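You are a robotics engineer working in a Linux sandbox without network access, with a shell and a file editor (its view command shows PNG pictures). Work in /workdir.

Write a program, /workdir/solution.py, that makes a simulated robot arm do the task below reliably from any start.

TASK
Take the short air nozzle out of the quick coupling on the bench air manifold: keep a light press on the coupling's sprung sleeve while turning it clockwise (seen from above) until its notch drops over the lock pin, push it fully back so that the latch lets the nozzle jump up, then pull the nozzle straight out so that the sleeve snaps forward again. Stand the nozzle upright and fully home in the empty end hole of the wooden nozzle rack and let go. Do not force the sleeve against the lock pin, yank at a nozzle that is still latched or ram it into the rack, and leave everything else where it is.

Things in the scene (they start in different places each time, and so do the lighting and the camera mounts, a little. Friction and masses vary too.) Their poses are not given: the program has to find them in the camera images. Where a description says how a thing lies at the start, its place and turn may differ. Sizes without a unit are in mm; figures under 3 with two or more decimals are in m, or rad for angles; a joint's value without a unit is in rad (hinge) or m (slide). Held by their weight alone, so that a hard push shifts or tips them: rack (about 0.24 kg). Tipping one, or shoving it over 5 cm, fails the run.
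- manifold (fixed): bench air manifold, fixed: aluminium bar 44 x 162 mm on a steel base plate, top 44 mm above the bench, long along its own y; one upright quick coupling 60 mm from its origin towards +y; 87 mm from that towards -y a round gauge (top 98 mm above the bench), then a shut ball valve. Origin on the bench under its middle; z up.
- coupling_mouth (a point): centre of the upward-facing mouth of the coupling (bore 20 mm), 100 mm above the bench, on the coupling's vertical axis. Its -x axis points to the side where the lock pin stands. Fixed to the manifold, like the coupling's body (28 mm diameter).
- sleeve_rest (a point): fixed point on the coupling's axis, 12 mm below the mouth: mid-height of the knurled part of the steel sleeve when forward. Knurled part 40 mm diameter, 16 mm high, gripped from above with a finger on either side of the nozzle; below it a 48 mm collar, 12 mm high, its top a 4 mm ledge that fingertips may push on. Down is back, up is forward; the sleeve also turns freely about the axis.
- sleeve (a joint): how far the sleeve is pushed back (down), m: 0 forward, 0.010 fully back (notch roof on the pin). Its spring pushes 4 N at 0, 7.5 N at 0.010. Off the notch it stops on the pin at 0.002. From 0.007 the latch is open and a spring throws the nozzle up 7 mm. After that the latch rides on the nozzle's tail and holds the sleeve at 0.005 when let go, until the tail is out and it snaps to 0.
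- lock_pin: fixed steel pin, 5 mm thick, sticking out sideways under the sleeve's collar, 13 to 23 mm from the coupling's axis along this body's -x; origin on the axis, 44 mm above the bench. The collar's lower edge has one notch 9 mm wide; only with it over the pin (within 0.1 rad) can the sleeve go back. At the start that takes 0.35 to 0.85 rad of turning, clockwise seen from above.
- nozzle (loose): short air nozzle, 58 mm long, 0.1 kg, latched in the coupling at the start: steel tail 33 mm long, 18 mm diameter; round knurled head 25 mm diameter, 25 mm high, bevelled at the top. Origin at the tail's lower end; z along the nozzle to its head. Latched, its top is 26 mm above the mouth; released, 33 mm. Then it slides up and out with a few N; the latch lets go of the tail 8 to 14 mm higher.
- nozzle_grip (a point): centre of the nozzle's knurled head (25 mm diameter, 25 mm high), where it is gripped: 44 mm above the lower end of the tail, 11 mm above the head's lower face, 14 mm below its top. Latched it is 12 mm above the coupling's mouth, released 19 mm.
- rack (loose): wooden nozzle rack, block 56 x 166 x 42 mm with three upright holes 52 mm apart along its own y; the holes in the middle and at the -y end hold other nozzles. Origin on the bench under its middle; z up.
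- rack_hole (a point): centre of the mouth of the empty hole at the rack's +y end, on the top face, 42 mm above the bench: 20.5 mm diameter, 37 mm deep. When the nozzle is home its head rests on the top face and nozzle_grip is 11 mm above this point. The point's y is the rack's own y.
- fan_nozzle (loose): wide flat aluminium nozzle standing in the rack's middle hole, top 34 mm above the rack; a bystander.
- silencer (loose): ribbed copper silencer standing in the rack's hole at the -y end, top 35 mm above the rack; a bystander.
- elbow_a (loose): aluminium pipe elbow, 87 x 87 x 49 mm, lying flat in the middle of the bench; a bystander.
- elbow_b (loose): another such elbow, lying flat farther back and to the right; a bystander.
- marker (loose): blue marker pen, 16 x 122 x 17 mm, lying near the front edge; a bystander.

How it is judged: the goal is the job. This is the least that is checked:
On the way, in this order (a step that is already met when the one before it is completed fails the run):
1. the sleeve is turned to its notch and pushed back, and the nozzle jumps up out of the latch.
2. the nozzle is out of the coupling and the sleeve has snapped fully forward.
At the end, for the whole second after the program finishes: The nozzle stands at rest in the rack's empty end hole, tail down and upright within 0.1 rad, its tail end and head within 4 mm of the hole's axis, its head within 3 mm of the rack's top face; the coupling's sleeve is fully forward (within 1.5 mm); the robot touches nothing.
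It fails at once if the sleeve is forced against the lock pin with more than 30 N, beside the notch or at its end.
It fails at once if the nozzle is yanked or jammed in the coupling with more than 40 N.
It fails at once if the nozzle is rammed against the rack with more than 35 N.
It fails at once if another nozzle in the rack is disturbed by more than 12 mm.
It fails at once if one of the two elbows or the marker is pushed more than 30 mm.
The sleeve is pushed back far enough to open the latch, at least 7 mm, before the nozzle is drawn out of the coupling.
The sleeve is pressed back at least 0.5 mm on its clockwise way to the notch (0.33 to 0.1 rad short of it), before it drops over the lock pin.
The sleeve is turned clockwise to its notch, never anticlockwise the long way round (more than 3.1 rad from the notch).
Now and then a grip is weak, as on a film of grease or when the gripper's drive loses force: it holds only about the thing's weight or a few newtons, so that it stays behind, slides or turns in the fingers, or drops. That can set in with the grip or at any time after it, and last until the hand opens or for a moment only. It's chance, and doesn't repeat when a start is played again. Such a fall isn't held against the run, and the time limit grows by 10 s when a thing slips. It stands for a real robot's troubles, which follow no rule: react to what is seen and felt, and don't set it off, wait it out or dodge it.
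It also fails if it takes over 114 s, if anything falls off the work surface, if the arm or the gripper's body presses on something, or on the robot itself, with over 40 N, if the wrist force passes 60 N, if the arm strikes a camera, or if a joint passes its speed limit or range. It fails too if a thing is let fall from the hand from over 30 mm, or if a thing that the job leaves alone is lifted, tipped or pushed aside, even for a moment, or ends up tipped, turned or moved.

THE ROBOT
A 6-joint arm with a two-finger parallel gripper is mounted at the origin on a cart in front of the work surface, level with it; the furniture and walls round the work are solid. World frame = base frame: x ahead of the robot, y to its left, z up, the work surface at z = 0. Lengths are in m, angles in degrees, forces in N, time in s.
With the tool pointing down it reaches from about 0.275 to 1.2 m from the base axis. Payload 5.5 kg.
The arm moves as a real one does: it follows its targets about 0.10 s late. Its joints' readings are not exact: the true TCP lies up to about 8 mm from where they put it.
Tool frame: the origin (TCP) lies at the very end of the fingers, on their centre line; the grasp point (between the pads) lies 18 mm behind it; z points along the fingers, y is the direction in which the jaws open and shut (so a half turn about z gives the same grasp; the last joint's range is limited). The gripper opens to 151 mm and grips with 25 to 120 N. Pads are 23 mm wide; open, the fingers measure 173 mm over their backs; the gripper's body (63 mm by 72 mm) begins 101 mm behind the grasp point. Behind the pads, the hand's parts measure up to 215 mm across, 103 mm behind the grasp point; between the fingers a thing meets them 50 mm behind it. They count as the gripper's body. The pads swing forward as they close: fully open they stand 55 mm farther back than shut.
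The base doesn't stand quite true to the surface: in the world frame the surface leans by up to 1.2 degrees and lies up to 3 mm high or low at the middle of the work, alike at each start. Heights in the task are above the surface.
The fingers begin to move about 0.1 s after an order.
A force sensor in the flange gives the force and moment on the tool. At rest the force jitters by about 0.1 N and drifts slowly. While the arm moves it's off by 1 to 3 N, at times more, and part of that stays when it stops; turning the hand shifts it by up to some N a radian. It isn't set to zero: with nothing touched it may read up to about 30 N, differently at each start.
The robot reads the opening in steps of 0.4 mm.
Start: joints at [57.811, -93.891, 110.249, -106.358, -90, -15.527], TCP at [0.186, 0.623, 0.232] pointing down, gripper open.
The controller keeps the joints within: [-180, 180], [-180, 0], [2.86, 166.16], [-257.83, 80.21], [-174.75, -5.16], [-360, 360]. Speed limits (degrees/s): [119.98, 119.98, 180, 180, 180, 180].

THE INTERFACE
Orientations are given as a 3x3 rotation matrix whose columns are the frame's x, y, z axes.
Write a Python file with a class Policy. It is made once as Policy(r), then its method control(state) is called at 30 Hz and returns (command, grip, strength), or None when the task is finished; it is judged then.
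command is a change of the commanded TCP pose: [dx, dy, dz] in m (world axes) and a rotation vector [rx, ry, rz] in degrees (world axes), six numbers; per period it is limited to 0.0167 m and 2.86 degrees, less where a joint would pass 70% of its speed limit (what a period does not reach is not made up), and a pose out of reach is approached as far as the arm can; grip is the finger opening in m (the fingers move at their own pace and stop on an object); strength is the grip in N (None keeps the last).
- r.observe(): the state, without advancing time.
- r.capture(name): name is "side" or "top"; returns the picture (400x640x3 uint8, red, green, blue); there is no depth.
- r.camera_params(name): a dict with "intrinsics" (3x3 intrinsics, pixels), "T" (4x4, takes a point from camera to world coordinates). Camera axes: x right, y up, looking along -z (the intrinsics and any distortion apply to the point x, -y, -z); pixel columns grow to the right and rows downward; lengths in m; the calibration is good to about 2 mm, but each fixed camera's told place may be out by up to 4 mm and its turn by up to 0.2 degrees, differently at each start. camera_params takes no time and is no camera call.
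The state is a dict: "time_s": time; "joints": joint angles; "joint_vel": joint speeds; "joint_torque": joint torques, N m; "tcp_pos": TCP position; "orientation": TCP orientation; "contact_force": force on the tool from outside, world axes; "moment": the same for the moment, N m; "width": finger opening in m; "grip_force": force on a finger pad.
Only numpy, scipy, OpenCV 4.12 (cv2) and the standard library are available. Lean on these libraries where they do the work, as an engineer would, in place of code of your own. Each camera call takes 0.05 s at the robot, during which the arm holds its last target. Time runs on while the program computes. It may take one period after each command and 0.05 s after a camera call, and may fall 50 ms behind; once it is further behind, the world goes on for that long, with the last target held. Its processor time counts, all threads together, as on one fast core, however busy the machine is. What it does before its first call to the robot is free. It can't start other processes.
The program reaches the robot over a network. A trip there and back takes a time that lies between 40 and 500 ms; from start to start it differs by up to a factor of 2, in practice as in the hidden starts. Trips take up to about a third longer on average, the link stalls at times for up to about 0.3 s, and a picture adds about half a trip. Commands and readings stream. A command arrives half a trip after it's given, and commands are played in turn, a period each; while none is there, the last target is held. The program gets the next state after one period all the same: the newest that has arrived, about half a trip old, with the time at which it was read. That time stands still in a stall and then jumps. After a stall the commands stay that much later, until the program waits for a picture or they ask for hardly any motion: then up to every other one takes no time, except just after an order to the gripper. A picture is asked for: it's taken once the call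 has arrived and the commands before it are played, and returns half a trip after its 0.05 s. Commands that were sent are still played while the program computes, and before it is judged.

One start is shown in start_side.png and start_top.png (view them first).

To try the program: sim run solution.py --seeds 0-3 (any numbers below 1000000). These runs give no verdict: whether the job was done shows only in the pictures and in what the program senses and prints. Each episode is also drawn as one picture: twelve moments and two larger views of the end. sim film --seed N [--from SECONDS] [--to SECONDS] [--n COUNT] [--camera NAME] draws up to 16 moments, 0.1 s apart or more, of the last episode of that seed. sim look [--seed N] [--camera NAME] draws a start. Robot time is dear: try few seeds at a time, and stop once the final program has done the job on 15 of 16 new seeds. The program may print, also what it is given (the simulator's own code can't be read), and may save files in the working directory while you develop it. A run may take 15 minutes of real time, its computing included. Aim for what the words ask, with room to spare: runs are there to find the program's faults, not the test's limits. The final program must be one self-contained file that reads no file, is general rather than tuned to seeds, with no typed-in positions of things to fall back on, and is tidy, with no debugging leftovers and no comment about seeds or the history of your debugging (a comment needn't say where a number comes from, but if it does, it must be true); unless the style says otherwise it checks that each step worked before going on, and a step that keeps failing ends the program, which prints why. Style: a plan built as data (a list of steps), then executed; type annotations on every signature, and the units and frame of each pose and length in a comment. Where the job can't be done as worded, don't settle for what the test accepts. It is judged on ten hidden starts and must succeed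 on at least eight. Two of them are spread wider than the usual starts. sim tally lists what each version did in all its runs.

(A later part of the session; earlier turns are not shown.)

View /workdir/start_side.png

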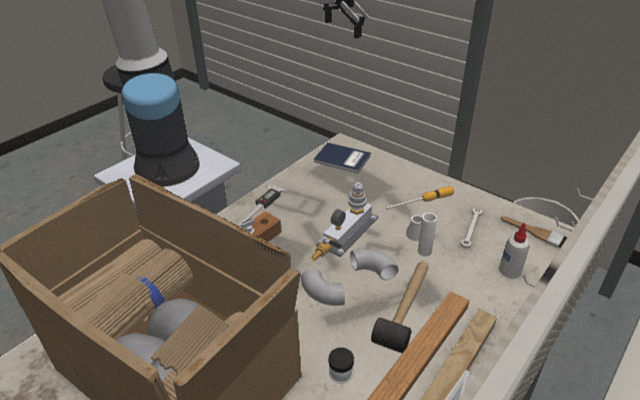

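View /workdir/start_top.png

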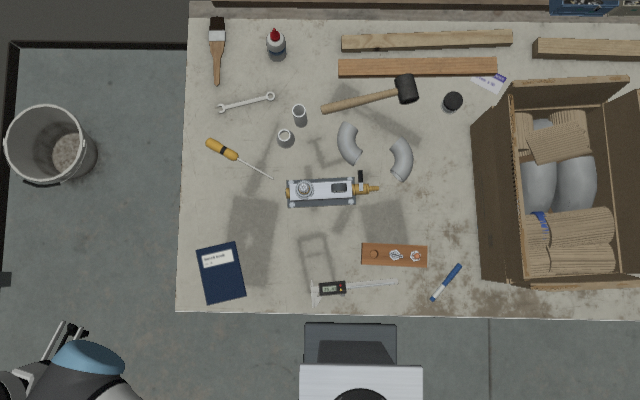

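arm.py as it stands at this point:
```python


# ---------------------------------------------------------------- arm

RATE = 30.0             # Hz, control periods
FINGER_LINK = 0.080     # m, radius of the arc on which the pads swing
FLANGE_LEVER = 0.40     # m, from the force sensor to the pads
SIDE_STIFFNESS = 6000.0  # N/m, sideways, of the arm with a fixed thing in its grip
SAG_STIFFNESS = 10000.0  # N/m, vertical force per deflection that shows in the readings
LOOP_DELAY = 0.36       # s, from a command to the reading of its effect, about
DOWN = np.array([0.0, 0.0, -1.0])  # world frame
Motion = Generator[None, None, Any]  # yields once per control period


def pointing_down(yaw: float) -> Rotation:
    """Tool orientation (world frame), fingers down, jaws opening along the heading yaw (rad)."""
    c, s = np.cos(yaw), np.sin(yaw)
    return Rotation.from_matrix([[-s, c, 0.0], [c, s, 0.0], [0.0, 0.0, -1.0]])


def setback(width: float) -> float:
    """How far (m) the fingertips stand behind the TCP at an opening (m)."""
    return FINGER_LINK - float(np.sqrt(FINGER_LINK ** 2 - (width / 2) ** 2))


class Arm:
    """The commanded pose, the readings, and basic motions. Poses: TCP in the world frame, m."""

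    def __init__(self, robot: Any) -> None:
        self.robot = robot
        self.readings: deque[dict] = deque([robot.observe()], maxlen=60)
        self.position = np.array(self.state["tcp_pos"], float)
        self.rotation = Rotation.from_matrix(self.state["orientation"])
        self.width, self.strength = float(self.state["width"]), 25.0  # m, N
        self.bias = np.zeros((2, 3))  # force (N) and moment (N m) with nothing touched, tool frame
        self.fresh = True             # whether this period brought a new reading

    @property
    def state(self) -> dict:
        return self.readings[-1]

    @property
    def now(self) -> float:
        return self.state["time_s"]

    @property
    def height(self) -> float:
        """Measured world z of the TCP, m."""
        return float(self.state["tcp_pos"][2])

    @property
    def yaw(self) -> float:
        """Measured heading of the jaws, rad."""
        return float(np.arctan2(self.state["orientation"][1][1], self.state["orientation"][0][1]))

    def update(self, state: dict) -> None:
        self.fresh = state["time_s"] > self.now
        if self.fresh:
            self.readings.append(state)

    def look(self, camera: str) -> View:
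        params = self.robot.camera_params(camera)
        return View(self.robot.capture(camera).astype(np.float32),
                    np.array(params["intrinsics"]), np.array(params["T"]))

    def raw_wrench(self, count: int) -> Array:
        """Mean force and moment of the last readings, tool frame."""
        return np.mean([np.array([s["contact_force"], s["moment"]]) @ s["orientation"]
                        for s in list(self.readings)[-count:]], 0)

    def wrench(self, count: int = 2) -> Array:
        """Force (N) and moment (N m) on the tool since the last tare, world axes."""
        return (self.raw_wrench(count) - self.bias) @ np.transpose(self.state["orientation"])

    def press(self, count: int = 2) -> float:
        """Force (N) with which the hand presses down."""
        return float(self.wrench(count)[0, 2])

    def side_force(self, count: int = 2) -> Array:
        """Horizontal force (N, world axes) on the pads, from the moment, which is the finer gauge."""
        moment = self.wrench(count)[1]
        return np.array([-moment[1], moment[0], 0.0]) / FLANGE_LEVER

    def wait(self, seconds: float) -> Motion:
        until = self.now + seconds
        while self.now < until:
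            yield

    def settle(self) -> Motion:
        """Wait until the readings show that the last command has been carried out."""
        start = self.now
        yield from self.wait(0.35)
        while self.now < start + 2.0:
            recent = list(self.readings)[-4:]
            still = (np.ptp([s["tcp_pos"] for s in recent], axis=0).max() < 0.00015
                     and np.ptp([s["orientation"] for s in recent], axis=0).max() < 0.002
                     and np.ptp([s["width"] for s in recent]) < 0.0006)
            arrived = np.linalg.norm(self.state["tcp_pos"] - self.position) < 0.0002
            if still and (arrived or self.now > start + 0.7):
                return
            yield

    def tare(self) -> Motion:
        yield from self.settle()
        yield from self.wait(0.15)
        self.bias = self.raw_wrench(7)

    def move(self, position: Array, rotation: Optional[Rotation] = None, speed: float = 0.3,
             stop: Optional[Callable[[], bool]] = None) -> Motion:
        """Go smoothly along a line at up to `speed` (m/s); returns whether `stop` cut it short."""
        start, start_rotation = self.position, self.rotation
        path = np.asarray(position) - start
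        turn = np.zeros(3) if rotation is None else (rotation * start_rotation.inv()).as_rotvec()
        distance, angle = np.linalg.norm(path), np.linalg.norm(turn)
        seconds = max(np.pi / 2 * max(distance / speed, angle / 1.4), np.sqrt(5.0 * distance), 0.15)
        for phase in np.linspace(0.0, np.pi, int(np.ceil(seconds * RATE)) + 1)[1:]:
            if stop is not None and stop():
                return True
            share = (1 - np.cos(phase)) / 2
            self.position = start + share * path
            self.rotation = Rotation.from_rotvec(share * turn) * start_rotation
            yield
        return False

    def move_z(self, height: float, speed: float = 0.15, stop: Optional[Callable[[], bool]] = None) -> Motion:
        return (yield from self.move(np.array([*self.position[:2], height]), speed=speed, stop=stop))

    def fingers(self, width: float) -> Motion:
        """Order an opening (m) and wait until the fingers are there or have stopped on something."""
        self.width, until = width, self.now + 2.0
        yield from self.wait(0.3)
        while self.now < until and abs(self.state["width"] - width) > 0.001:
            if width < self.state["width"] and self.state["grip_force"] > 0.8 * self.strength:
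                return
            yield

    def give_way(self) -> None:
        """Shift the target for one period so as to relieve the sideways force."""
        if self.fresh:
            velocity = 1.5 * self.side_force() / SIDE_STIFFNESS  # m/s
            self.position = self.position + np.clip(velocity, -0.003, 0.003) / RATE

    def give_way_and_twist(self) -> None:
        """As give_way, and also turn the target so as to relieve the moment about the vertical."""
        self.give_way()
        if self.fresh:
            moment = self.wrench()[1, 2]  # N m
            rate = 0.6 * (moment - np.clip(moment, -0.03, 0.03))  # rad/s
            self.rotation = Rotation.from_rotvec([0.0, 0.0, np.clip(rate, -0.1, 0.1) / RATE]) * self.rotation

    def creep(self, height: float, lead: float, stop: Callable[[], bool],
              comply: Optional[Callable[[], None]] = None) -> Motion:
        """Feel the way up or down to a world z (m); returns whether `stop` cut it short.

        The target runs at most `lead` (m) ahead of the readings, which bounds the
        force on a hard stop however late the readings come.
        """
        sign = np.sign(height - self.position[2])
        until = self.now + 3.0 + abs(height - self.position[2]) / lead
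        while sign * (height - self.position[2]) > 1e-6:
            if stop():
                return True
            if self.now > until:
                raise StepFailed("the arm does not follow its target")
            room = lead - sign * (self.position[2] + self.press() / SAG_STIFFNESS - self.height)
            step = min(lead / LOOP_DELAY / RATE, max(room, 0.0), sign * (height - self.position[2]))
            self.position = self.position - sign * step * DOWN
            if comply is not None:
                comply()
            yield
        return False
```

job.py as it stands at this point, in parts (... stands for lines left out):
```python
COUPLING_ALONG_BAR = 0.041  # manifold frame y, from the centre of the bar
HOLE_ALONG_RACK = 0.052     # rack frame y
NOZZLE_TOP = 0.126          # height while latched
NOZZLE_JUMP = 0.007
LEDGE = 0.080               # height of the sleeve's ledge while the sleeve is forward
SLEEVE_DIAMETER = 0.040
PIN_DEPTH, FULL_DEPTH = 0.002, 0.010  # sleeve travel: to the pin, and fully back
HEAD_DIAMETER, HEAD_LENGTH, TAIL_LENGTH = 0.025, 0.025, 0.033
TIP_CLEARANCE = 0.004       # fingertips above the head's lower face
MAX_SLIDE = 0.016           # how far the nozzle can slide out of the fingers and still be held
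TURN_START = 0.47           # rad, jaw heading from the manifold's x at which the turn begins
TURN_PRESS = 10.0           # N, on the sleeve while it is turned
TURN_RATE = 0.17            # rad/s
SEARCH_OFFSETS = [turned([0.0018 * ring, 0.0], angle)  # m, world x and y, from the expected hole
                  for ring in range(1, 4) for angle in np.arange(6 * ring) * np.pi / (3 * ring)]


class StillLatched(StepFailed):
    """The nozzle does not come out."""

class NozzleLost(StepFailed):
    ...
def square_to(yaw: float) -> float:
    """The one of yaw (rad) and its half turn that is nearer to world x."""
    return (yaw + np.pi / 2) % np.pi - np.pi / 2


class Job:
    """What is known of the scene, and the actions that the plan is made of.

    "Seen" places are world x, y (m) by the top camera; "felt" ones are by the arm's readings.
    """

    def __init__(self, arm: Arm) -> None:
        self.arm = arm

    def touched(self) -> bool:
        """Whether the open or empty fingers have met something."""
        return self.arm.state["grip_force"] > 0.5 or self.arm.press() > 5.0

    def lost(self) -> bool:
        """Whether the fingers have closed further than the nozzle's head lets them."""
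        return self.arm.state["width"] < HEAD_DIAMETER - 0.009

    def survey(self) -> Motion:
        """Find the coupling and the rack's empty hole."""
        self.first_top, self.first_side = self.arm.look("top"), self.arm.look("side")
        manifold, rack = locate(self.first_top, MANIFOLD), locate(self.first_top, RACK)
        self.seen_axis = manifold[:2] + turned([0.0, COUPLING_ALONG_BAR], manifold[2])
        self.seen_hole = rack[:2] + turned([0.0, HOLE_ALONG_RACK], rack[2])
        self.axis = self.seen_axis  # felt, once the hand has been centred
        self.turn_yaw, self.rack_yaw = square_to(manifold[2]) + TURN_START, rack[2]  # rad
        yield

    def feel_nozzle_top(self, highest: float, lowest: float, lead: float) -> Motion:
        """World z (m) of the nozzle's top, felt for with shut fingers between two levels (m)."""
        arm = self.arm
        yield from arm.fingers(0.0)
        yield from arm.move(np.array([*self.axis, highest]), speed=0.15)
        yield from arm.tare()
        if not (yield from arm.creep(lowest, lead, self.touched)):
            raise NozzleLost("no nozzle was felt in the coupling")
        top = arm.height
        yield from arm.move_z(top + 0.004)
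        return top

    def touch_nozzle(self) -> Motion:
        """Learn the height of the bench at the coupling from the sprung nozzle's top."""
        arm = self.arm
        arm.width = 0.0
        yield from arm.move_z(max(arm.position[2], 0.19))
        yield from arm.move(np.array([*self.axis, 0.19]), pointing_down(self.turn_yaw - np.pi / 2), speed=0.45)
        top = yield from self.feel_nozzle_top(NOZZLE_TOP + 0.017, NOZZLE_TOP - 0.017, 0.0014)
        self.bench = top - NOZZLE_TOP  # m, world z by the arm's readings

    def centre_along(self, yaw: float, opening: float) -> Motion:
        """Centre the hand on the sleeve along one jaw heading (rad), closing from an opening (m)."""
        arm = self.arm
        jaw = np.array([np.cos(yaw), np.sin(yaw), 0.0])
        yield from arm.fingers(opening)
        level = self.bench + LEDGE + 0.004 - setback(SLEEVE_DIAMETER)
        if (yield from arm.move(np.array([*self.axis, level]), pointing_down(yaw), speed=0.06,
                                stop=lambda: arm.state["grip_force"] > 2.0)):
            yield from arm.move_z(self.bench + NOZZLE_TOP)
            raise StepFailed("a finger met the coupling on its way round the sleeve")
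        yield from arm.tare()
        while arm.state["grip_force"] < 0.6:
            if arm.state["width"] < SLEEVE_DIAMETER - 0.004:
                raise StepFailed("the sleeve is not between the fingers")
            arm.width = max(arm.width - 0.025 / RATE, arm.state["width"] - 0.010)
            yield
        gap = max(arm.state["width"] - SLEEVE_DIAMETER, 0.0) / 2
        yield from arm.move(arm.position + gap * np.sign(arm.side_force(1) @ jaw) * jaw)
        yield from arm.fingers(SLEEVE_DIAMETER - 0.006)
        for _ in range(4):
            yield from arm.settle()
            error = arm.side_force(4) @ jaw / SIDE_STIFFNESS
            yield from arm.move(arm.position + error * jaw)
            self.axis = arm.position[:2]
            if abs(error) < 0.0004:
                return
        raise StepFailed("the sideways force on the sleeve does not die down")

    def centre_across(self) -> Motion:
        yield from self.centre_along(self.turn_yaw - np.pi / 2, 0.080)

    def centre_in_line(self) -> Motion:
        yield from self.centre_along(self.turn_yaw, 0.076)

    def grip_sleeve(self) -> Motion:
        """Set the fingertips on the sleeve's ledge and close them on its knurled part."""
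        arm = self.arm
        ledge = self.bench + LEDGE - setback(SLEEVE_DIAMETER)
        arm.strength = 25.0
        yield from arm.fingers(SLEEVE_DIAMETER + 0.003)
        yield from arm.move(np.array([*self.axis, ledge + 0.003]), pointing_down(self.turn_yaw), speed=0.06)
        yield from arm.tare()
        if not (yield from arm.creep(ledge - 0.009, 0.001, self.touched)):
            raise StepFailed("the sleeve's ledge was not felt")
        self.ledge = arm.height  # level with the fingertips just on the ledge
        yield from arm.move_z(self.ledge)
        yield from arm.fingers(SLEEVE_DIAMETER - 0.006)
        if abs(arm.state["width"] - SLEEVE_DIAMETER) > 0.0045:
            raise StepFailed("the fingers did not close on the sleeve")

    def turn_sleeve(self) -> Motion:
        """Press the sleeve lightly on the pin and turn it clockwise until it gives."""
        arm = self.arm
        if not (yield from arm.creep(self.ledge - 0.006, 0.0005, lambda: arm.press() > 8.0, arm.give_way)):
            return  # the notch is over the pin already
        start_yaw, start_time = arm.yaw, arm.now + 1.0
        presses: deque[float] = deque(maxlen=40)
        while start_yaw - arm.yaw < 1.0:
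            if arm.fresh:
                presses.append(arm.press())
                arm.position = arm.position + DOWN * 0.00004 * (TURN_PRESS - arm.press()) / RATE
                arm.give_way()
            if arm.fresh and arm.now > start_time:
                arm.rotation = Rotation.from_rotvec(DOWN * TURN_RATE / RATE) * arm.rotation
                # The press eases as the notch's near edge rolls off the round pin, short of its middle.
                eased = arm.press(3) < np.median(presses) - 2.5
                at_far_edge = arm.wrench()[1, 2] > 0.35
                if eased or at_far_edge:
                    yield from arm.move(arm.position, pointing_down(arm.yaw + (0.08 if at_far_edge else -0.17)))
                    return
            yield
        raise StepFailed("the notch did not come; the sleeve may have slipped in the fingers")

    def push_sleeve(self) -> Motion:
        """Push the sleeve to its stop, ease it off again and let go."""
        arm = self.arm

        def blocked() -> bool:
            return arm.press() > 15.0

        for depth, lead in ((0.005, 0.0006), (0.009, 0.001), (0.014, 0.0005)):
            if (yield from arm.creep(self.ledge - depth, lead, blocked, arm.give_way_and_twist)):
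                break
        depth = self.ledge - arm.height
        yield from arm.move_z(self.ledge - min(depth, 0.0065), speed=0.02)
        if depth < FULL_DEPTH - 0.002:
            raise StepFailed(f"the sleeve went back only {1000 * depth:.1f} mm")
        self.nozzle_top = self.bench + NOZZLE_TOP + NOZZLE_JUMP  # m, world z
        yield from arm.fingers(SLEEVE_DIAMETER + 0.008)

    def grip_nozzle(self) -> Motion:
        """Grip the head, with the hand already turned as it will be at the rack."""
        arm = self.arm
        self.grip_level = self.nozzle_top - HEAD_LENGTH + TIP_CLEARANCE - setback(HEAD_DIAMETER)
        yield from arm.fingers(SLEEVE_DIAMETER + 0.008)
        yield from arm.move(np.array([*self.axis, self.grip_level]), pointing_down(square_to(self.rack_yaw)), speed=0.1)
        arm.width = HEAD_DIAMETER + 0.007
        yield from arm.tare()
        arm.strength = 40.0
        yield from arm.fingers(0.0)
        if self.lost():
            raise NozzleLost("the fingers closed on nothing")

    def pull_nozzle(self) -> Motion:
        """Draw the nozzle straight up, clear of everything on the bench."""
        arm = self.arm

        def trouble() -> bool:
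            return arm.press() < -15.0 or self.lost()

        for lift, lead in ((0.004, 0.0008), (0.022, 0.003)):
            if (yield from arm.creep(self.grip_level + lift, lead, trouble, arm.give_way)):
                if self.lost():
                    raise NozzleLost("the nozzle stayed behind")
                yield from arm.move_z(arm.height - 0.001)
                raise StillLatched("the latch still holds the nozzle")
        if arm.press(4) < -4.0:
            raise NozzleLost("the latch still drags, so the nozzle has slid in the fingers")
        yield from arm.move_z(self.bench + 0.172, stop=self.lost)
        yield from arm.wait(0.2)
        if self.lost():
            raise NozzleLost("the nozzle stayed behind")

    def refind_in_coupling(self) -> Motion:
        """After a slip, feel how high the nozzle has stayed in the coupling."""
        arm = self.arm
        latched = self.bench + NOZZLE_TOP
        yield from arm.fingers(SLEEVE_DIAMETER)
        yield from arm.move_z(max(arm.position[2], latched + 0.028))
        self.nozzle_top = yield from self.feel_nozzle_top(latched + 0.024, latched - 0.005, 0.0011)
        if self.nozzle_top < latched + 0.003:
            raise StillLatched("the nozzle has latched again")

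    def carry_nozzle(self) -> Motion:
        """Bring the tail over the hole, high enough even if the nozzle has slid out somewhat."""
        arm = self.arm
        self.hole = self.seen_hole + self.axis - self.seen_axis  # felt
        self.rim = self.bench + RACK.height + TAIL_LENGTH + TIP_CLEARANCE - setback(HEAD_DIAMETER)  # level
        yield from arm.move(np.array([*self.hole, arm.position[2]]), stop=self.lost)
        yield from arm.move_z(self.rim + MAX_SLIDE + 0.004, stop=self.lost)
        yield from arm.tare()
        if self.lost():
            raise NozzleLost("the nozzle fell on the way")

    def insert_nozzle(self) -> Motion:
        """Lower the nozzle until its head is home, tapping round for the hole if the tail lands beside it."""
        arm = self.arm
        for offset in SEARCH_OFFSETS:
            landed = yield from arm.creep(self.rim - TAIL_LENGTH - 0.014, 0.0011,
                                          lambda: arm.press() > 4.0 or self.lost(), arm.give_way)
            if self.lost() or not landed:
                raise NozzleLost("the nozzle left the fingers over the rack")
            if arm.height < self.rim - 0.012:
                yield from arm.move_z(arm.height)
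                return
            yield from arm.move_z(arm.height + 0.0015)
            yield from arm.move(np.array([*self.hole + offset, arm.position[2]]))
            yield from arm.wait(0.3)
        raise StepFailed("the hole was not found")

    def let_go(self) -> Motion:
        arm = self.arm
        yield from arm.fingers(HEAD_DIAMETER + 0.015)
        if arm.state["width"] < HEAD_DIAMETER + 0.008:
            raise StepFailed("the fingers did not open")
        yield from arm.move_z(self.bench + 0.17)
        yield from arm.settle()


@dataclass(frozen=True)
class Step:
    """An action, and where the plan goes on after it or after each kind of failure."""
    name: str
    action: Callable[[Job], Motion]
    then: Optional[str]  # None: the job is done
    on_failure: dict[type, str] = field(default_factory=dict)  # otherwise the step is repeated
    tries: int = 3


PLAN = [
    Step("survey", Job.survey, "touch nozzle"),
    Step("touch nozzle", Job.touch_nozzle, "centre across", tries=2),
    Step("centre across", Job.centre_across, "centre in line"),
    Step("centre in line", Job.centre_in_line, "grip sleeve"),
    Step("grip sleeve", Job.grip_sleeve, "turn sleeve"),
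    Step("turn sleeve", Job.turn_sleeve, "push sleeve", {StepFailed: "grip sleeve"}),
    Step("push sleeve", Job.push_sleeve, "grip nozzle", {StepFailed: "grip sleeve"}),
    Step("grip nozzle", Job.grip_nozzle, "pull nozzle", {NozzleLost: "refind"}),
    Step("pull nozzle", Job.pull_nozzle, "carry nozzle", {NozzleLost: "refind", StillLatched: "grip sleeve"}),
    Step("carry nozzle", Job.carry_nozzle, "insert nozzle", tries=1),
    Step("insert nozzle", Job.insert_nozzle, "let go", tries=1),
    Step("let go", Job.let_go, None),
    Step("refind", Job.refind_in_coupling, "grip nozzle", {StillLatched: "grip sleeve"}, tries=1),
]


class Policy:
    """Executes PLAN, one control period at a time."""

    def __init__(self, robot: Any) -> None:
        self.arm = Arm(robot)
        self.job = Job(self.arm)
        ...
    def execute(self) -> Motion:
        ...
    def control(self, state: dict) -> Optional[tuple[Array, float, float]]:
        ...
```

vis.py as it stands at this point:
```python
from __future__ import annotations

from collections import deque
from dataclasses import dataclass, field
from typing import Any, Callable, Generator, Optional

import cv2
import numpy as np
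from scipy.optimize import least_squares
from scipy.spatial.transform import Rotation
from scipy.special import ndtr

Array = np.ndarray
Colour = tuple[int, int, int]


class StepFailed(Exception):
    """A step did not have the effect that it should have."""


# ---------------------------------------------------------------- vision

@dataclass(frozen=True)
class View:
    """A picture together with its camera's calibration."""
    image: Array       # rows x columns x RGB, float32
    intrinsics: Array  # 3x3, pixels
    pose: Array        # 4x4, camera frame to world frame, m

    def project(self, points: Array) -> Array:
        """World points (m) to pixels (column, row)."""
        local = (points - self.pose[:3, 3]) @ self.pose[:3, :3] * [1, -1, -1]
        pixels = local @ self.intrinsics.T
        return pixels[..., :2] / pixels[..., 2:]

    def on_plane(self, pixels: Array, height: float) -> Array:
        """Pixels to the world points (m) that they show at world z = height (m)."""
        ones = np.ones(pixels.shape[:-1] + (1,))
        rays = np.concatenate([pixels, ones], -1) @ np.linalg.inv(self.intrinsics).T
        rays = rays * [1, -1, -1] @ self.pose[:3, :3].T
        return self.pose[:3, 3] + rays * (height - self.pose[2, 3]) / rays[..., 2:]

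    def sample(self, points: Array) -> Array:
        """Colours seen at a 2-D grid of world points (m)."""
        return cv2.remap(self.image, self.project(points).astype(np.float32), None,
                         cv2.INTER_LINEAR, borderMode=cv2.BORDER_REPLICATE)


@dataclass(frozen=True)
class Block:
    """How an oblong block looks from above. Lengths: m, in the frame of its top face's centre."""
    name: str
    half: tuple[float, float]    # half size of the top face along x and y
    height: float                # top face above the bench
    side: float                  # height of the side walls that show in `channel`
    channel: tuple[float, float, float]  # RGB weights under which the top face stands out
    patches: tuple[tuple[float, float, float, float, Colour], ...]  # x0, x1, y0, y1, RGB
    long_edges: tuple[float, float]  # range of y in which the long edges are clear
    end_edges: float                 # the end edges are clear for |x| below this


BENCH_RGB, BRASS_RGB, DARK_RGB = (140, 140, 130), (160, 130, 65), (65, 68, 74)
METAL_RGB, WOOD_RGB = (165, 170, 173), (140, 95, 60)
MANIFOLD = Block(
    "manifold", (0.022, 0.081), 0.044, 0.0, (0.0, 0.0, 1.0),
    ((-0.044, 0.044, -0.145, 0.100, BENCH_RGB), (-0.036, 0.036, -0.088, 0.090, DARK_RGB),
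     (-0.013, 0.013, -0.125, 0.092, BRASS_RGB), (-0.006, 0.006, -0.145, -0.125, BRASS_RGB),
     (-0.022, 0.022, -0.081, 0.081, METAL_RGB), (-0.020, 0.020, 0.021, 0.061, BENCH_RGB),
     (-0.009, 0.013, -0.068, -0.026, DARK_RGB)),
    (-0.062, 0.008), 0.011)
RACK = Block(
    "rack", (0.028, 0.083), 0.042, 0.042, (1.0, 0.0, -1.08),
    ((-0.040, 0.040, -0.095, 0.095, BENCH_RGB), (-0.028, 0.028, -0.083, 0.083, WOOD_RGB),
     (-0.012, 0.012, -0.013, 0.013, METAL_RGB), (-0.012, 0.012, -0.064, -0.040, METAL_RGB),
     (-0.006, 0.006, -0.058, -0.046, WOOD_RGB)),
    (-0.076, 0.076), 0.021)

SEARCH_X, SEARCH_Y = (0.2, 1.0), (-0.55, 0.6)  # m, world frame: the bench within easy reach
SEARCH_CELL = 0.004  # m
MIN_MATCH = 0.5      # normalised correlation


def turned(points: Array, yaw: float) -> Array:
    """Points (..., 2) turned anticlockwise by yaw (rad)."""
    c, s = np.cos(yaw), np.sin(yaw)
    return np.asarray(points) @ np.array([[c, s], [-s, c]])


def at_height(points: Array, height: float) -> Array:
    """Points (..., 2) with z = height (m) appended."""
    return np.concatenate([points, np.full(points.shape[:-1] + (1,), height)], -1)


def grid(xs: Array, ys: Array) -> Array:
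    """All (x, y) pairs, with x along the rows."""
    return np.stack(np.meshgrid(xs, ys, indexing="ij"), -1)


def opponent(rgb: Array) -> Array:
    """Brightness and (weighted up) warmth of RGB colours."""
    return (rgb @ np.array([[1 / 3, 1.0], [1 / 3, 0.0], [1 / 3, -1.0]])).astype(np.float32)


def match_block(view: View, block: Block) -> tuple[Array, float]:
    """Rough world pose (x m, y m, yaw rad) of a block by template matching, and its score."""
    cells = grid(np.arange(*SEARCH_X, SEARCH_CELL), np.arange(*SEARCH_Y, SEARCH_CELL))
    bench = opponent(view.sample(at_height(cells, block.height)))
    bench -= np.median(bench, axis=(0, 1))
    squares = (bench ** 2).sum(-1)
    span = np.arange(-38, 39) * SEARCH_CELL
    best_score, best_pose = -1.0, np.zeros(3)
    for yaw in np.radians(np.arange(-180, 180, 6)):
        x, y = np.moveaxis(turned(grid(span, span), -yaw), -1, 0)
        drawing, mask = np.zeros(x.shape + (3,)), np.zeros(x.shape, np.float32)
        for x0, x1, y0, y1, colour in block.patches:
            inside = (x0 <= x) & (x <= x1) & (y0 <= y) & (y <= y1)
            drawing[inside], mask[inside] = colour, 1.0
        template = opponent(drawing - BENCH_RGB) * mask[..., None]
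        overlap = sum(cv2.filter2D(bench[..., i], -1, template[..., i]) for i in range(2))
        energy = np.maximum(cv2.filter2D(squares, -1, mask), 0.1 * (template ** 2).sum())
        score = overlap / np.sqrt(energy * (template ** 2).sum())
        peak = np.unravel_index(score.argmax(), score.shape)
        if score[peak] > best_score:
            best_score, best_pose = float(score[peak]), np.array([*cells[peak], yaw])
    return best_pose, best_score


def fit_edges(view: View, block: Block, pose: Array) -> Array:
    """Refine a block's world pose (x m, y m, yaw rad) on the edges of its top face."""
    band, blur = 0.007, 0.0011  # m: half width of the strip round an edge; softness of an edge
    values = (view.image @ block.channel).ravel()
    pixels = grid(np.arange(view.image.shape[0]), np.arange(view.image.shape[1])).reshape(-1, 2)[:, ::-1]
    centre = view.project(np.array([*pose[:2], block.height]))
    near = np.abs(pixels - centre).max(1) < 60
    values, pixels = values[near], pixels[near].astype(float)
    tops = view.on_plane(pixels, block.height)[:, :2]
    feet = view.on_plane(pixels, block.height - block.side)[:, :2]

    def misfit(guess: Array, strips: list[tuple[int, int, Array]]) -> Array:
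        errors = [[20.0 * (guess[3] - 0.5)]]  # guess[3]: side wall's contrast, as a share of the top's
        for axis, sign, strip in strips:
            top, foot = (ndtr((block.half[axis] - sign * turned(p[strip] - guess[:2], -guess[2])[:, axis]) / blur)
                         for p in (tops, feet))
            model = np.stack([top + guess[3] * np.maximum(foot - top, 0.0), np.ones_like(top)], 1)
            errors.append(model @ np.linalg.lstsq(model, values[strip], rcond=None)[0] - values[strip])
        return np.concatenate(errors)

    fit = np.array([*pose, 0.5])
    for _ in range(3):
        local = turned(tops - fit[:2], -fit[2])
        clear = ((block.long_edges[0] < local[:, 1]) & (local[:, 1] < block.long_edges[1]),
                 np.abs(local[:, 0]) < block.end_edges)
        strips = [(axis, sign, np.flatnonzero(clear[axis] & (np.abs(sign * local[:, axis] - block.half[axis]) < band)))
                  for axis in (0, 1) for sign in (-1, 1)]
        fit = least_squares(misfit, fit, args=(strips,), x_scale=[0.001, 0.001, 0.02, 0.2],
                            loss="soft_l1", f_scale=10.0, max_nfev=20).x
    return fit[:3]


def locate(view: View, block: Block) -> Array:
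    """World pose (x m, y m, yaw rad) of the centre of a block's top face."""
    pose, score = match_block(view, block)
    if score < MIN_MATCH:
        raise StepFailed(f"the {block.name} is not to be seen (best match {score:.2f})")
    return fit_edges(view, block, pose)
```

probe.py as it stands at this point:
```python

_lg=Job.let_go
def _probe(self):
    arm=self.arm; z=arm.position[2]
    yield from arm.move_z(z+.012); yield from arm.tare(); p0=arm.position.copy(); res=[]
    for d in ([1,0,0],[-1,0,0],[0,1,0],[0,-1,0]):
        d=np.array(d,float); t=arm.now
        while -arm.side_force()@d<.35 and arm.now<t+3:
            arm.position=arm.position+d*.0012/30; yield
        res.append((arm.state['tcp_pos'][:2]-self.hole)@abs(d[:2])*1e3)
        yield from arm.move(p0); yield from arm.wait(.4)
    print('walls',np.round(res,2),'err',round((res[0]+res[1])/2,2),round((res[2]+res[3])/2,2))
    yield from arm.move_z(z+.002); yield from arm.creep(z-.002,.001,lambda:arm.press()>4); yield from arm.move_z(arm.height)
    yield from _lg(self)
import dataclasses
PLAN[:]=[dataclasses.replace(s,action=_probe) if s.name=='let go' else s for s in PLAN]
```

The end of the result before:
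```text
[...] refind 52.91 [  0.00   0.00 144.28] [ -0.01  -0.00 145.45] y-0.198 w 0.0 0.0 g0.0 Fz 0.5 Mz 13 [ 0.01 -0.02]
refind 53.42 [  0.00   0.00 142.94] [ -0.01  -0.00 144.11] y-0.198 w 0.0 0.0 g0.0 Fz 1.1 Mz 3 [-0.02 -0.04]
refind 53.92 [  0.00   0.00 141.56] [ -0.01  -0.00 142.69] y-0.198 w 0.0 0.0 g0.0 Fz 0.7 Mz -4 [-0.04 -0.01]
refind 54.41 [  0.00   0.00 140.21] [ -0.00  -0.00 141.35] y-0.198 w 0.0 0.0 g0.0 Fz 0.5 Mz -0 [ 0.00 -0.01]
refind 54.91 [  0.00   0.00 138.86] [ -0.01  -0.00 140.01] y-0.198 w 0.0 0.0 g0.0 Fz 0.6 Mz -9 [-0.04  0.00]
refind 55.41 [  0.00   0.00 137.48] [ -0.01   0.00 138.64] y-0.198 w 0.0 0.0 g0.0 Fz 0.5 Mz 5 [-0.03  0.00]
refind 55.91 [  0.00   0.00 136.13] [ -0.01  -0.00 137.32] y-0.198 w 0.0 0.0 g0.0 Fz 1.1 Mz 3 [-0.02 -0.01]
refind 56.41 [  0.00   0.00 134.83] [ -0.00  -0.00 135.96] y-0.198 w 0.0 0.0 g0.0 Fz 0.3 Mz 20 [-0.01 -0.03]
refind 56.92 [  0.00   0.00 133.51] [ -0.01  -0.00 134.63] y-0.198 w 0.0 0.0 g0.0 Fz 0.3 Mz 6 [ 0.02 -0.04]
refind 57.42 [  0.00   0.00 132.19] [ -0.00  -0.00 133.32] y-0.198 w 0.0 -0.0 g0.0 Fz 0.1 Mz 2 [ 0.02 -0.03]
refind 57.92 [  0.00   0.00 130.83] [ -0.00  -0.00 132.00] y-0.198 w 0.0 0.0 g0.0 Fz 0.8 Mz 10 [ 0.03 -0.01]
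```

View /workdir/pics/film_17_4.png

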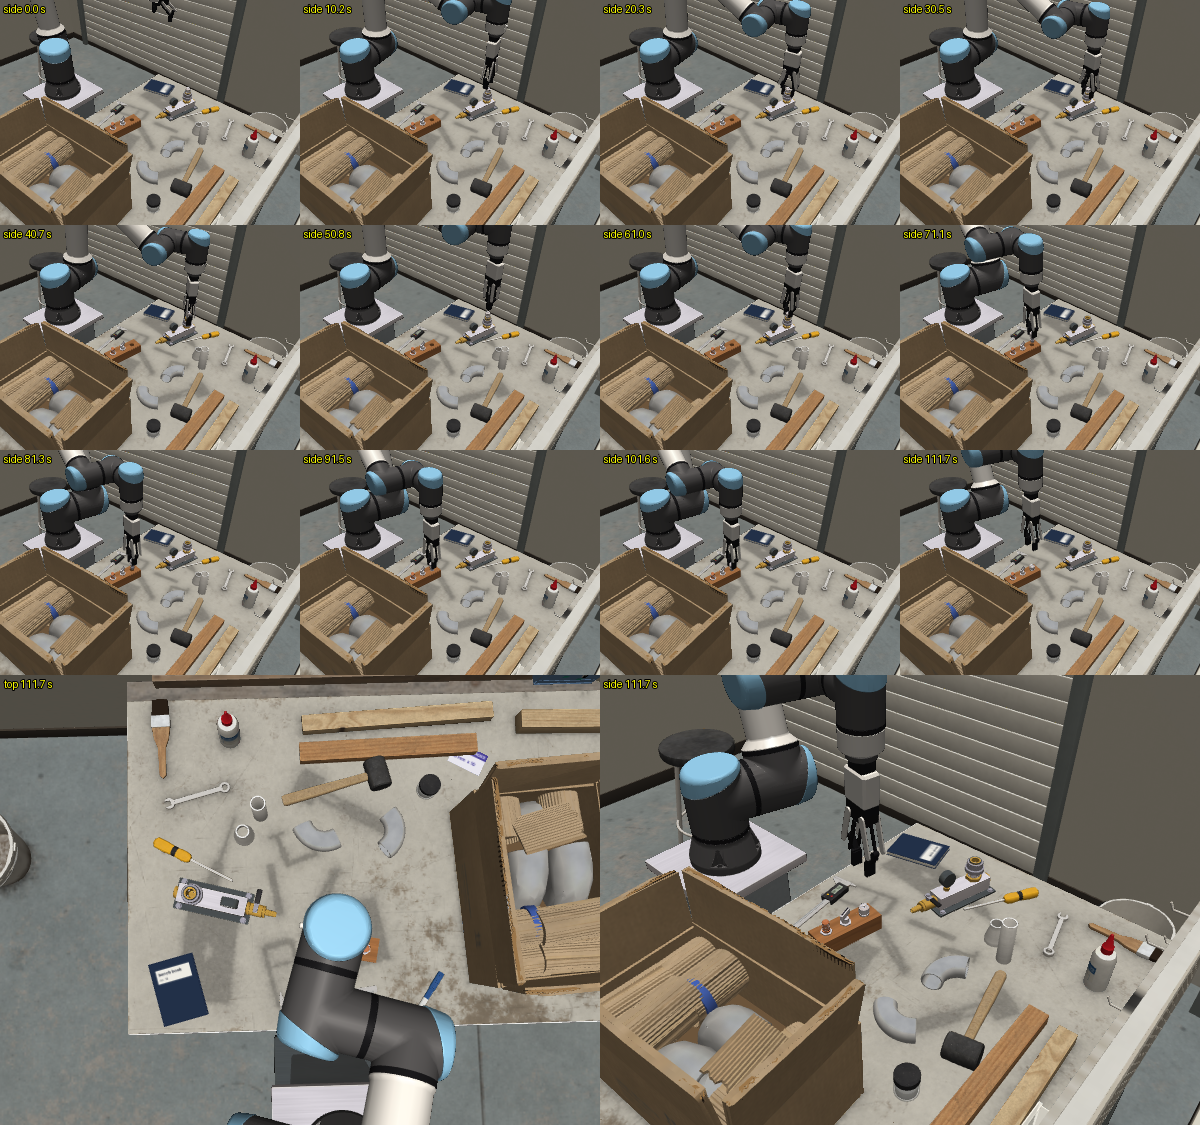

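```bash
cd /workdir; python3 - <<'E'
def rep(s,a,b):
    assert s.count(a)==1,a
    return s.replace(a,b)
a=open('arm.py').read()
a=rep(a,"velocity = 1.5 *","velocity = 1.1 *")
a=rep(a,"self.press() / SAG_STIFFNESS","self.press(10) / SAG_STIFFNESS")
open('arm.py','w').write(a)
s=open('job.py').read()
s=rep(s,'''SEARCH_OFFSETS =''','''BENCH_SLOPE = np.array([0.012, -0.006])  # dz/dx and dz/dy, world frame, found by touching the bench
SEEN_TO_FELT = np.array([[1.0, 0.005], [0.0, 1.009]])  # world x, y: a seen distance as the arm reads it
SEARCH_OFFSETS =''')
s=rep(s,'''        self.arm = arm

    def touched''','''        self.arm = arm
        self.home = arm.position, arm.rotation  # TCP pose (world frame, m), clear of the top camera's view

    def felt(self, seen: Array) -> Array:
        """The arm's x, y, z (m) of the place on the bench that is seen at x, y (m)."""
        offset = SEEN_TO_FELT @ (seen - self.seen_axis)
        foot = self.axis + BENCH_SLOPE * (LEDGE - MANIFOLD.height)  # the coupling leans with the bench
        return np.array([*foot + offset, self.bench + BENCH_SLOPE @ offset])

    def touched''')
s=rep(s,'''arm.press() > 8.0, arm.give_way)):
            return  # the notch is over the pin already
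        start_yaw, start_time = arm.yaw, arm.now + 1.0
        presses: deque[float] = deque(maxlen=40)
        while start_yaw - arm.yaw < 1.0:
            if arm.fresh:
                presses.append(arm.press())
                arm.position = arm.position + DOWN * 0.00004 * (TURN_PRESS - arm.press()) / RATE
                arm.give_way()
            if arm.fresh and arm.now > start_time:
                arm.rotation = Rotation.from_rotvec(DOWN * TURN_RATE / RATE) * arm.rotation
                # The press eases as the notch's near edge rolls off the round pin, short of its middle.
                eased = arm.press(3) < np.median(presses) - 2.5
''','''arm.press() > 7.5, arm.give_way)):
            return  # the notch is over the pin already
        start_yaw, start_time = arm.yaw, arm.now + 1.0
        presses: deque[float] = deque(maxlen=40)
        while start_yaw - arm.yaw < 1.0:
            if arm.now > start_time + 12.0:
                raise StepFailed("the hand does not turn")
            if arm.fresh:
                arm.position = arm.position + DOWN * 0.00004 * (TURN_PRESS - arm.press()) / RATE
                arm.give_way()
            if arm.fresh and arm.now > start_time:
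                arm.rotation = Rotation.from_rotvec(DOWN * TURN_RATE / RATE) * arm.rotation
            if arm.fresh and start_yaw - arm.yaw > 0.01:
                presses.append(arm.press(1))
                # The press eases as the notch's near edge rolls off the round pin, short of its middle.
                eased = arm.press(3) < min(np.median(presses), TURN_PRESS) - 2.5
''')
s=rep(s,'''        self.ledge = arm.height  # level with the fingertips just on the ledge
        yield from arm.move_z(self.ledge)
''','''        self.ledge = max(arm.height, ledge - 0.0015)  # level with the fingertips on it, sleeve forward
        yield from arm.move_z(arm.height)
''')
s=rep(s,"return arm.press() > 15.0","return arm.press() > 14.0")
s=rep(s,s[s.index('    def pull_nozzle'):s.index('@dataclass(frozen=True)\nclass Step')],'''    def pull_nozzle(self) -> Motion:
        """Draw the nozzle straight up, clear of everything on the bench."""
        arm = self.arm

        def slipping() -> bool:
            return self.lost() or arm.state["grip_force"] < 0.4 * arm.strength

        def trouble() -> bool:
            return arm.press() < -15.0 or slipping()

        for lift, lead in ((0.004, 0.0008), (0.022, 0.003)):
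            if (yield from arm.creep(self.grip_level + lift, lead, trouble, arm.give_way)):
                if slipping():
                    raise NozzleLost("the grip gave way")
                yield from arm.move_z(arm.height - 0.001)
                raise StillLatched("the latch still holds the nozzle")
        if arm.press(4) < -4.0:
            raise NozzleLost("the latch still drags, so the nozzle has slid in the fingers")
        yield from arm.move_z(self.bench + 0.172, stop=self.lost)
        yield from arm.wait(0.2)
        if self.lost():
            raise NozzleLost("the nozzle stayed behind")

    def refind_in_coupling(self) -> Motion:
        """After a slip, feel how high the nozzle has stayed in the coupling."""
        arm = self.arm
        latched = self.bench + NOZZLE_TOP
        highest = min(self.nozzle_top + arm.position[2] - self.grip_level, latched + 0.022) + 0.002
        yield from arm.move_z(arm.height)
        yield from arm.fingers(SLEEVE_DIAMETER)
        yield from arm.move_z(max(arm.position[2], highest + 0.002))
        self.nozzle_top = yield from self.feel_nozzle_top(highest, latched - 0.005, 0.0011)
        if self.nozzle_top < latched + 0.003:
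            raise StillLatched("the nozzle has latched again")

    def carry_nozzle(self) -> Motion:
        """Bring the tail over the hole, high enough even if the nozzle has slid out somewhat."""
        arm = self.arm
        place = self.felt(self.seen_hole)
        self.hole = place[:2]  # TCP x, y with the tail over the hole
        self.rim = place[2] + RACK.height + TAIL_LENGTH + TIP_CLEARANCE - setback(HEAD_DIAMETER)  # level
        yield from arm.move(np.array([*self.hole, arm.position[2]]), stop=self.lost)
        yield from arm.move_z(self.rim + MAX_SLIDE, stop=self.lost)
        yield from arm.tare()
        if self.lost():
            raise NozzleLost("the nozzle fell on the way")

    def lower_nozzle(self) -> Motion:
        """Lower the nozzle until it lands, slowest where its head should come home."""
        arm = self.arm
        home = self.rim - TAIL_LENGTH
        for level, lead in ((home + 0.002, 0.001), (home - 0.010, 0.0006)):
            if (yield from arm.creep(level, lead, lambda: arm.press() > 3.5 or self.lost(), arm.give_way)):
                if not self.lost():
                    return
                break
        raise NozzleLost("the nozzle left the fingers over the rack")

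    def insert_nozzle(self) -> Motion:
        """Put the nozzle home, tapping round for the hole if the tail lands beside it."""
        arm = self.arm
        offsets = list(SEARCH_OFFSETS)
        while offsets:
            yield from self.lower_nozzle()
            if arm.height < self.rim - 0.012:
                yield from arm.move_z(arm.height + 0.0002)
                return
            if len(offsets) == len(SEARCH_OFFSETS):
                # The rim pushes the tail's rounded end towards the hole; the arm's own flex adds a pull inwards.
                push = arm.side_force()[:2] + 0.35 * arm.press() * self.hole / np.linalg.norm(self.hole)
                likeliest = 0.0012 * push / max(np.linalg.norm(push), 1.0)
                offsets.sort(key=lambda offset: np.linalg.norm(offset - likeliest))
            yield from arm.move_z(arm.height + 0.002)
            yield from arm.move(np.array([*self.hole + offsets.pop(0), arm.position[2]]))
            yield from arm.wait(0.4)
        raise StepFailed("the hole was not found")

    def let_go(self) -> Motion:
        arm = self.arm
        yield from arm.fingers(HEAD_DIAMETER + 0.015)
        if arm.state["width"] < HEAD_DIAMETER + 0.008:
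            raise StepFailed("the fingers did not open")
        yield from arm.move_z(self.bench + 0.17)

    def inspect(self) -> Motion:
        """Go back to where the arm began and check the outcome in the pictures."""
        arm = self.arm
        yield from arm.move_z(max(arm.position[2], self.bench + 0.17))
        yield from arm.move(*self.home, speed=0.5)
        yield from arm.settle()
        top, side = arm.look("top"), arm.look("side")


''')
s=rep(s,'Step("let go", Job.let_go, None),','Step("let go", Job.let_go, "inspect"),\n    Step("inspect", Job.inspect, None, tries=1),')
s=rep(s,'"insert nozzle", tries=1)','"insert nozzle", {NozzleLost: "inspect"})')
s=rep(s,'"let go", tries=1)','"let go", {NozzleLost: "inspect"}, tries=2)')
open('job.py','w').write(s)
p=open('probe.py').read()
p=rep(p,"    yield from arm.move_z(z+.012)","    print('seat-home %.1f'%(1e3*(arm.height-self.rim+.033)),'delta',self.hole-self.axis)\n    yield from arm.settle()\n    yield from arm.move_z(z+.012)")
p=rep(p,"arm.creep(z-.002,.001,","arm.creep(z-.002,.0006,")
open('probe.py','w').write(p)
E
cat > probe2.py <<'E'

_in=Job.inspect
def _sl(self):
    arm=self.arm
    yield from arm.move(np.array([*self.axis,self.bench+.17]),pointing_down(self.turn_yaw)); yield from arm.fingers(.043)
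    yield from arm.move_z(self.ledge+.004); yield from arm.tare()
    yield from arm.creep(self.ledge-.007,.001,self.touched); print('final ledge - first %.2f'%(1e3*(arm.height-self.ledge)))
    yield from _in(self)
import dataclasses
PLAN[:]=[dataclasses.replace(s,action=_sl) if s.name=='inspect' else s for s in PLAN]
E
cat vis.py arm.py job.py dev.py probe.py probe2.py > t.py; sim run t.py --seeds 3;cat vis.py arm.py job.py dev.py probe.py > t.py; sim run t.py --seeds 7-11
```

```text
seed 3: ran (98.97 s, 1.07 s of it while the program computed)
  peaks (forces smoothed over 0.04 s; joint_speed as a share of its limit): {'wrist_N': 20.06, 'joint_speed': 0.59}
  printed:
      [  0.0] end None            z-b 232.0 yaw -0.29 w 150.7 peak 0.7 Mz -0.01
      [  1.8] end survey          z-b 232.0 yaw -0.29 w 150.7 peak 0.5 Mz -0.01
      [ 10.1] end touch nozzle    z-b 125.7 yaw -1.05 w 0.0 peak 3.6 Mz 0.00
      [ 17.0] end centre across   z-b 81.5 yaw -1.05 w 38.2 peak 4.7 Mz -0.01
      [ 24.1] end centre in line  z-b 81.8 yaw 0.52 w 38.2 peak 4.5 Mz 0.01
      [ 28.3] end grip sleeve     z-b 76.6 yaw 0.52 w 38.2 peak 4.0 Mz -0.00
      [ 34.8] end turn sleeve     z-b 75.0 yaw -0.07 w 38.2 peak 12.8 Mz 0.01
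      [ 41.0] end push sleeve     z-b 69.9 yaw -0.21 w 47.8 peak 20.4 Mz -0.01
      [ 43.3] end grip nozzle     z-b 111.1 yaw -0.20 w 22.5 peak 2.8 Mz 0.01
      [ 48.5] end pull nozzle     z-b 160.6 yaw -0.20 w 21.8 peak 8.0 Mz -0.00
      [ 51.6] end carry nozzle    z-b 93.5 yaw -0.20 w 21.8 peak 2.0 Mz -0.01
    seat-home 0.1 delta [0.1056 0.2741]
      [ 71.8] end insert nozzle   z-b 44.7 yaw -0.20 w 21.8 peak 9.1 Mz 0.01
    walls [ 2.91  0.2   1.9  -0.98] err 1.55 0.46
      [ 86.7] end let go          z-b 142.2 yaw -0.20 w 40.0 peak 15.5 Mz -0.00
    final ledge - first 0.30
    96.5 s: done
      [ 96.5] end inspect         z-b 226.4 yaw -0.29 w 42.8 peak 3.9 Mz -0.01
    log 718 axis [0.439  0.0013] off [ 3.1676 -0.926 ] bench 5.6 hole [0.5396 0.2741]
seed 3 drawn, picture: /workdir/pics/film_18_3.png
1 run
seed 7: ran (84.55 s, 1.03 s of it while the program computed)
  peaks (forces smoothed over 0.04 s; joint_speed as a share of its limit): {'wrist_N': 19.57, 'joint_speed': 0.47}
  printed:
      [  0.0] end None            z-b 232.0 yaw -0.29 w 150.7 peak 0.4 Mz -0.00
      [  1.8] end survey          z-b 232.0 yaw -0.29 w 150.7 peak 0.5 Mz 0.01
      [  9.4] end touch nozzle    z-b 125.7 yaw -1.26 w 0.0 peak 3.8 Mz 0.01
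      [ 15.5] end centre across   z-b 81.7 yaw -1.26 w 38.2 peak 4.8 Mz 0.02
      [ 21.6] end centre in line  z-b 81.8 yaw 0.31 w 37.8 peak 5.5 Mz 0.02
      [ 25.5] end grip sleeve     z-b 76.7 yaw 0.31 w 38.2 peak 5.3 Mz 0.01
      [ 30.0] end turn sleeve     z-b 75.1 yaw 0.03 w 38.2 peak 13.4 Mz 0.01
      [ 36.1] end push sleeve     z-b 70.0 yaw -0.12 w 47.8 peak 19.4 Mz -0.02
      [ 38.3] end grip nozzle     z-b 111.2 yaw 0.20 w 21.8 peak 2.8 Mz -0.01
      [ 43.1] end pull nozzle     z-b 160.6 yaw 0.20 w 21.8 peak 7.7 Mz -0.00
      [ 46.1] end carry nozzle    z-b 91.7 yaw 0.20 w 21.8 peak 2.4 Mz 0.00
    seat-home 0.3 delta [-0.07    0.2214]
      [ 66.5] end insert nozzle   z-b 43.1 yaw 0.20 w 21.8 peak 10.2 Mz -0.01
    walls [2.33 0.47 3.28 0.4 ] err 1.4 1.84
      [ 80.0] end let go          z-b 147.7 yaw 0.20 w 40.0 peak 15.9 Mz -0.01
    82.2 s: done
      [ 82.2] end inspect         z-b 225.8 yaw -0.29 w 40.0 peak 2.7 Mz -0.04
    log 80818 axis [0.5195 0.044 ] off [ 4.808  -3.3194] bench 6.2 hole [0.4431 0.267 ]
seed 8: ran (93.2 s, 1.09 s of it while the program computed)
  peaks (forces smoothed over 0.04 s; joint_speed as a share of its limit): {'wrist_N': 21.35, 'joint_speed': 0.46}
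  printed:
      [  0.0] end None            z-b 232.0 yaw -0.29 w 150.7 peak 3.8 Mz 0.00
      [  2.0] end survey          z-b 232.0 yaw -0.29 w 150.7 peak 4.0 Mz -0.00
      [ 10.3] end touch nozzle    z-b 125.7 yaw -0.93 w 0.0 peak 5.5 Mz -0.00
      [ 16.9] end centre across   z-b 81.7 yaw -0.93 w 38.2 peak 4.9 Mz -0.01
      [ 23.0] end centre in line  z-b 81.5 yaw 0.64 w 38.2 peak 3.9 Mz -0.00
      [ 27.5] end grip sleeve     z-b 76.4 yaw 0.64 w 38.2 peak 4.4 Mz 0.01
      [ 31.8] end turn sleeve     z-b 74.8 yaw 0.45 w 38.2 peak 14.2 Mz 0.01
      [ 38.7] end push sleeve     z-b 70.0 yaw 0.31 w 47.5 peak 21.0 Mz -0.03
      [ 41.2] end grip nozzle     z-b 111.2 yaw -0.08 w 21.8 peak 3.8 Mz 0.00
      [ 46.7] end pull nozzle     z-b 154.6 yaw -0.08 w 21.8 peak 6.9 Mz -0.00
      [ 49.5] end carry nozzle    z-b 96.7 yaw -0.08 w 21.8 peak 1.9 Mz -0.01
    seat-home -0.1 delta [ 0.146  -0.1769]
      [ 72.6] end insert nozzle   z-b 47.7 yaw -0.08 w 21.8 peak 8.1 Mz 0.00
    walls [ 1.68 -0.75  1.45 -1.42] err 0.46 0.01
      [ 87.4] end let go          z-b 138.3 yaw -0.08 w 40.0 peak 16.1 Mz -0.01
    90.5 s: done
      [ 90.5] end inspect         z-b 227.4 yaw -0.29 w 40.0 peak 2.3 Mz -0.02
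    log 48753 axis [0.4648 0.2286] off [5.9133 1.2972] bench 4.6 hole [0.6054 0.0522]
seed 9: ran (86.38 s, 1.07 s of it while the program computed)
  peaks (forces smoothed over 0.04 s; joint_speed as a share of its limit): {'wrist_N': 19.15, 'joint_speed': 0.5}
  printed:
      [  0.0] end None            z-b 232.0 yaw -0.29 w 150.7 peak 2.9 Mz -0.00
      [  1.8] end survey          z-b 232.0 yaw -0.29 w 150.7 peak 2.5 Mz 0.00
      [  9.5] end touch nozzle    z-b 125.7 yaw -0.94 w -0.0 peak 4.9 Mz 0.00
      [ 15.9] end centre across   z-b 81.5 yaw -0.94 w 38.2 peak 4.6 Mz -0.01
      [ 21.9] end centre in line  z-b 81.6 yaw 0.64 w 38.2 peak 4.3 Mz -0.01
      [ 25.7] end grip sleeve     z-b 76.3 yaw 0.64 w 38.2 peak 4.5 Mz 0.00
      [ 33.0] end turn sleeve     z-b 74.6 yaw -0.12 w 38.2 peak 12.1 Mz 0.07
      [ 39.0] end push sleeve     z-b 69.8 yaw -0.22 w 47.8 peak 18.8 Mz 0.06
      [ 41.2] end grip nozzle     z-b 111.1 yaw 0.25 w 22.5 peak 2.8 Mz -0.00
      [ 46.0] end pull nozzle     z-b 162.4 yaw 0.25 w 21.8 peak 7.6 Mz -0.00
      [ 48.4] end carry nozzle    z-b 94.3 yaw 0.25 w 21.8 peak 2.4 Mz -0.00
    seat-home 0.2 delta [0.1038 0.138 ]
      [ 67.4] end insert nozzle   z-b 45.6 yaw 0.25 w 21.8 peak 8.6 Mz 0.00
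    walls [ 1.32 -1.17  1.64 -1.32] err 0.07 0.16
      [ 81.4] end let go          z-b 149.9 yaw 0.25 w 40.0 peak 12.3 Mz -0.01
    84.1 s: done
      [ 84.1] end inspect         z-b 225.8 yaw -0.29 w 40.0 peak 3.5 Mz 0.03
    log 40408 axis [ 0.5005 -0.0124] off [ 1.0323 -4.9826] bench 6.2 hole [0.6022 0.1296]
seed 10: ran (92.18 s, 1.09 s of it while the program computed)
  peaks (forces smoothed over 0.04 s; joint_speed as a share of its limit): {'wrist_N': 20.88, 'joint_speed': 0.57}
  printed:
      [  0.0] end None            z-b 232.0 yaw -0.29 w 150.7 peak 4.4 Mz 0.20
      [  1.9] end survey          z-b 232.0 yaw -0.29 w 150.7 peak 4.6 Mz 0.19
      [  9.8] end touch nozzle    z-b 125.7 yaw -1.31 w 0.0 peak 7.0 Mz -0.01
      [ 15.5] end centre across   z-b 81.5 yaw -1.31 w 38.2 peak 4.8 Mz -0.03
      [ 22.3] end centre in line  z-b 81.7 yaw 0.26 w 38.2 peak 4.0 Mz -0.01
      [ 26.4] end grip sleeve     z-b 76.7 yaw 0.26 w 38.2 peak 4.3 Mz 0.03
      [ 33.4] end turn sleeve     z-b 75.1 yaw -0.37 w 38.2 peak 13.9 Mz -0.03
      [ 39.7] end push sleeve     z-b 70.0 yaw -0.55 w 47.8 peak 20.7 Mz -0.07
      [ 42.2] end grip nozzle     z-b 111.1 yaw 0.20 w 22.5 peak 2.5 Mz 0.00
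      [ 47.4] end pull nozzle     z-b 159.6 yaw 0.20 w 21.8 peak 6.9 Mz -0.01
      [ 50.5] end carry nozzle    z-b 96.3 yaw 0.20 w 21.8 peak 1.8 Mz -0.00
    seat-home -0.2 delta [ 0.0566 -0.2812]
      [ 71.7] end insert nozzle   z-b 47.2 yaw 0.20 w 21.8 peak 11.2 Mz -0.00
    walls [ 1.99 -0.59  1.64 -1.26] err 0.7 0.19
      [ 86.3] end let go          z-b 142.4 yaw 0.20 w 40.0 peak 16.9 Mz 0.01
    89.7 s: done
      [ 89.7] end inspect         z-b 226.7 yaw -0.29 w 40.0 peak 2.6 Mz -0.06
    log 295549 axis [0.4805 0.1446] off [ 3.7399 -4.995 ] bench 5.3 hole [ 0.5343 -0.1288]
seed 11: ran (81.79 s, 1.16 s of it while the program computed)
  peaks (forces smoothed over 0.04 s; joint_speed as a share of its limit): {'wrist_N': 18.48, 'joint_speed': 0.51}
  printed:
      [  0.0] end None            z-b 232.0 yaw -0.29 w 150.7 peak 2.8 Mz 0.03
      [  1.8] end survey          z-b 232.0 yaw -0.29 w 150.7 peak 2.7 Mz 0.03
      [  8.9] end touch nozzle    z-b 125.6 yaw -1.38 w 0.0 peak 4.4 Mz -0.00
      [ 15.1] end centre across   z-b 81.5 yaw -1.38 w 37.8 peak 4.7 Mz 0.01
      [ 20.6] end centre in line  z-b 81.6 yaw 0.19 w 38.2 peak 3.4 Mz 0.01
      [ 23.9] end grip sleeve     z-b 76.7 yaw 0.19 w 38.2 peak 3.5 Mz 0.00
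      [ 28.8] end turn sleeve     z-b 75.0 yaw -0.15 w 38.2 peak 12.8 Mz 0.05
      [ 34.5] end push sleeve     z-b 70.2 yaw -0.29 w 47.5 peak 18.6 Mz 0.03
      [ 36.5] end grip nozzle     z-b 111.1 yaw -0.22 w 21.8 peak 2.2 Mz -0.01
      [ 41.3] end pull nozzle     z-b 165.7 yaw -0.22 w 21.8 peak 7.3 Mz -0.00
      [ 44.1] end carry nozzle    z-b 96.5 yaw -0.22 w 21.8 peak 2.0 Mz -0.00
    seat-home -0.2 delta [ 0.0995 -0.2263]
      [ 62.8] end insert nozzle   z-b 47.4 yaw -0.22 w 21.8 peak 9.3 Mz -0.00
    walls [ 1.72 -0.91  2.05 -0.9 ] err 0.4 0.57
      [ 76.5] end let go          z-b 153.6 yaw -0.22 w 40.0 peak 13.0 Mz 0.01
    79.7 s: done
      [ 79.7] end inspect         z-b 226.7 yaw -0.29 w 40.0 peak 2.6 Mz 0.01
    log 34765 axis [0.5024 0.162 ] off [10.4045 -2.2291] bench 5.3 hole [ 0.5922 -0.0598]
seed 7 drawn, picture: /workdir/pics/film_23_7.png
seed 8 drawn, picture: /workdir/pics/film_23_8.png
seed 9 drawn, picture: /workdir/pics/film_23_9.png
seed 10 drawn, picture: /workdir/pics/film_23_10.png
seed 11 drawn, picture: /workdir/pics/film_23_11.png
5 run
```

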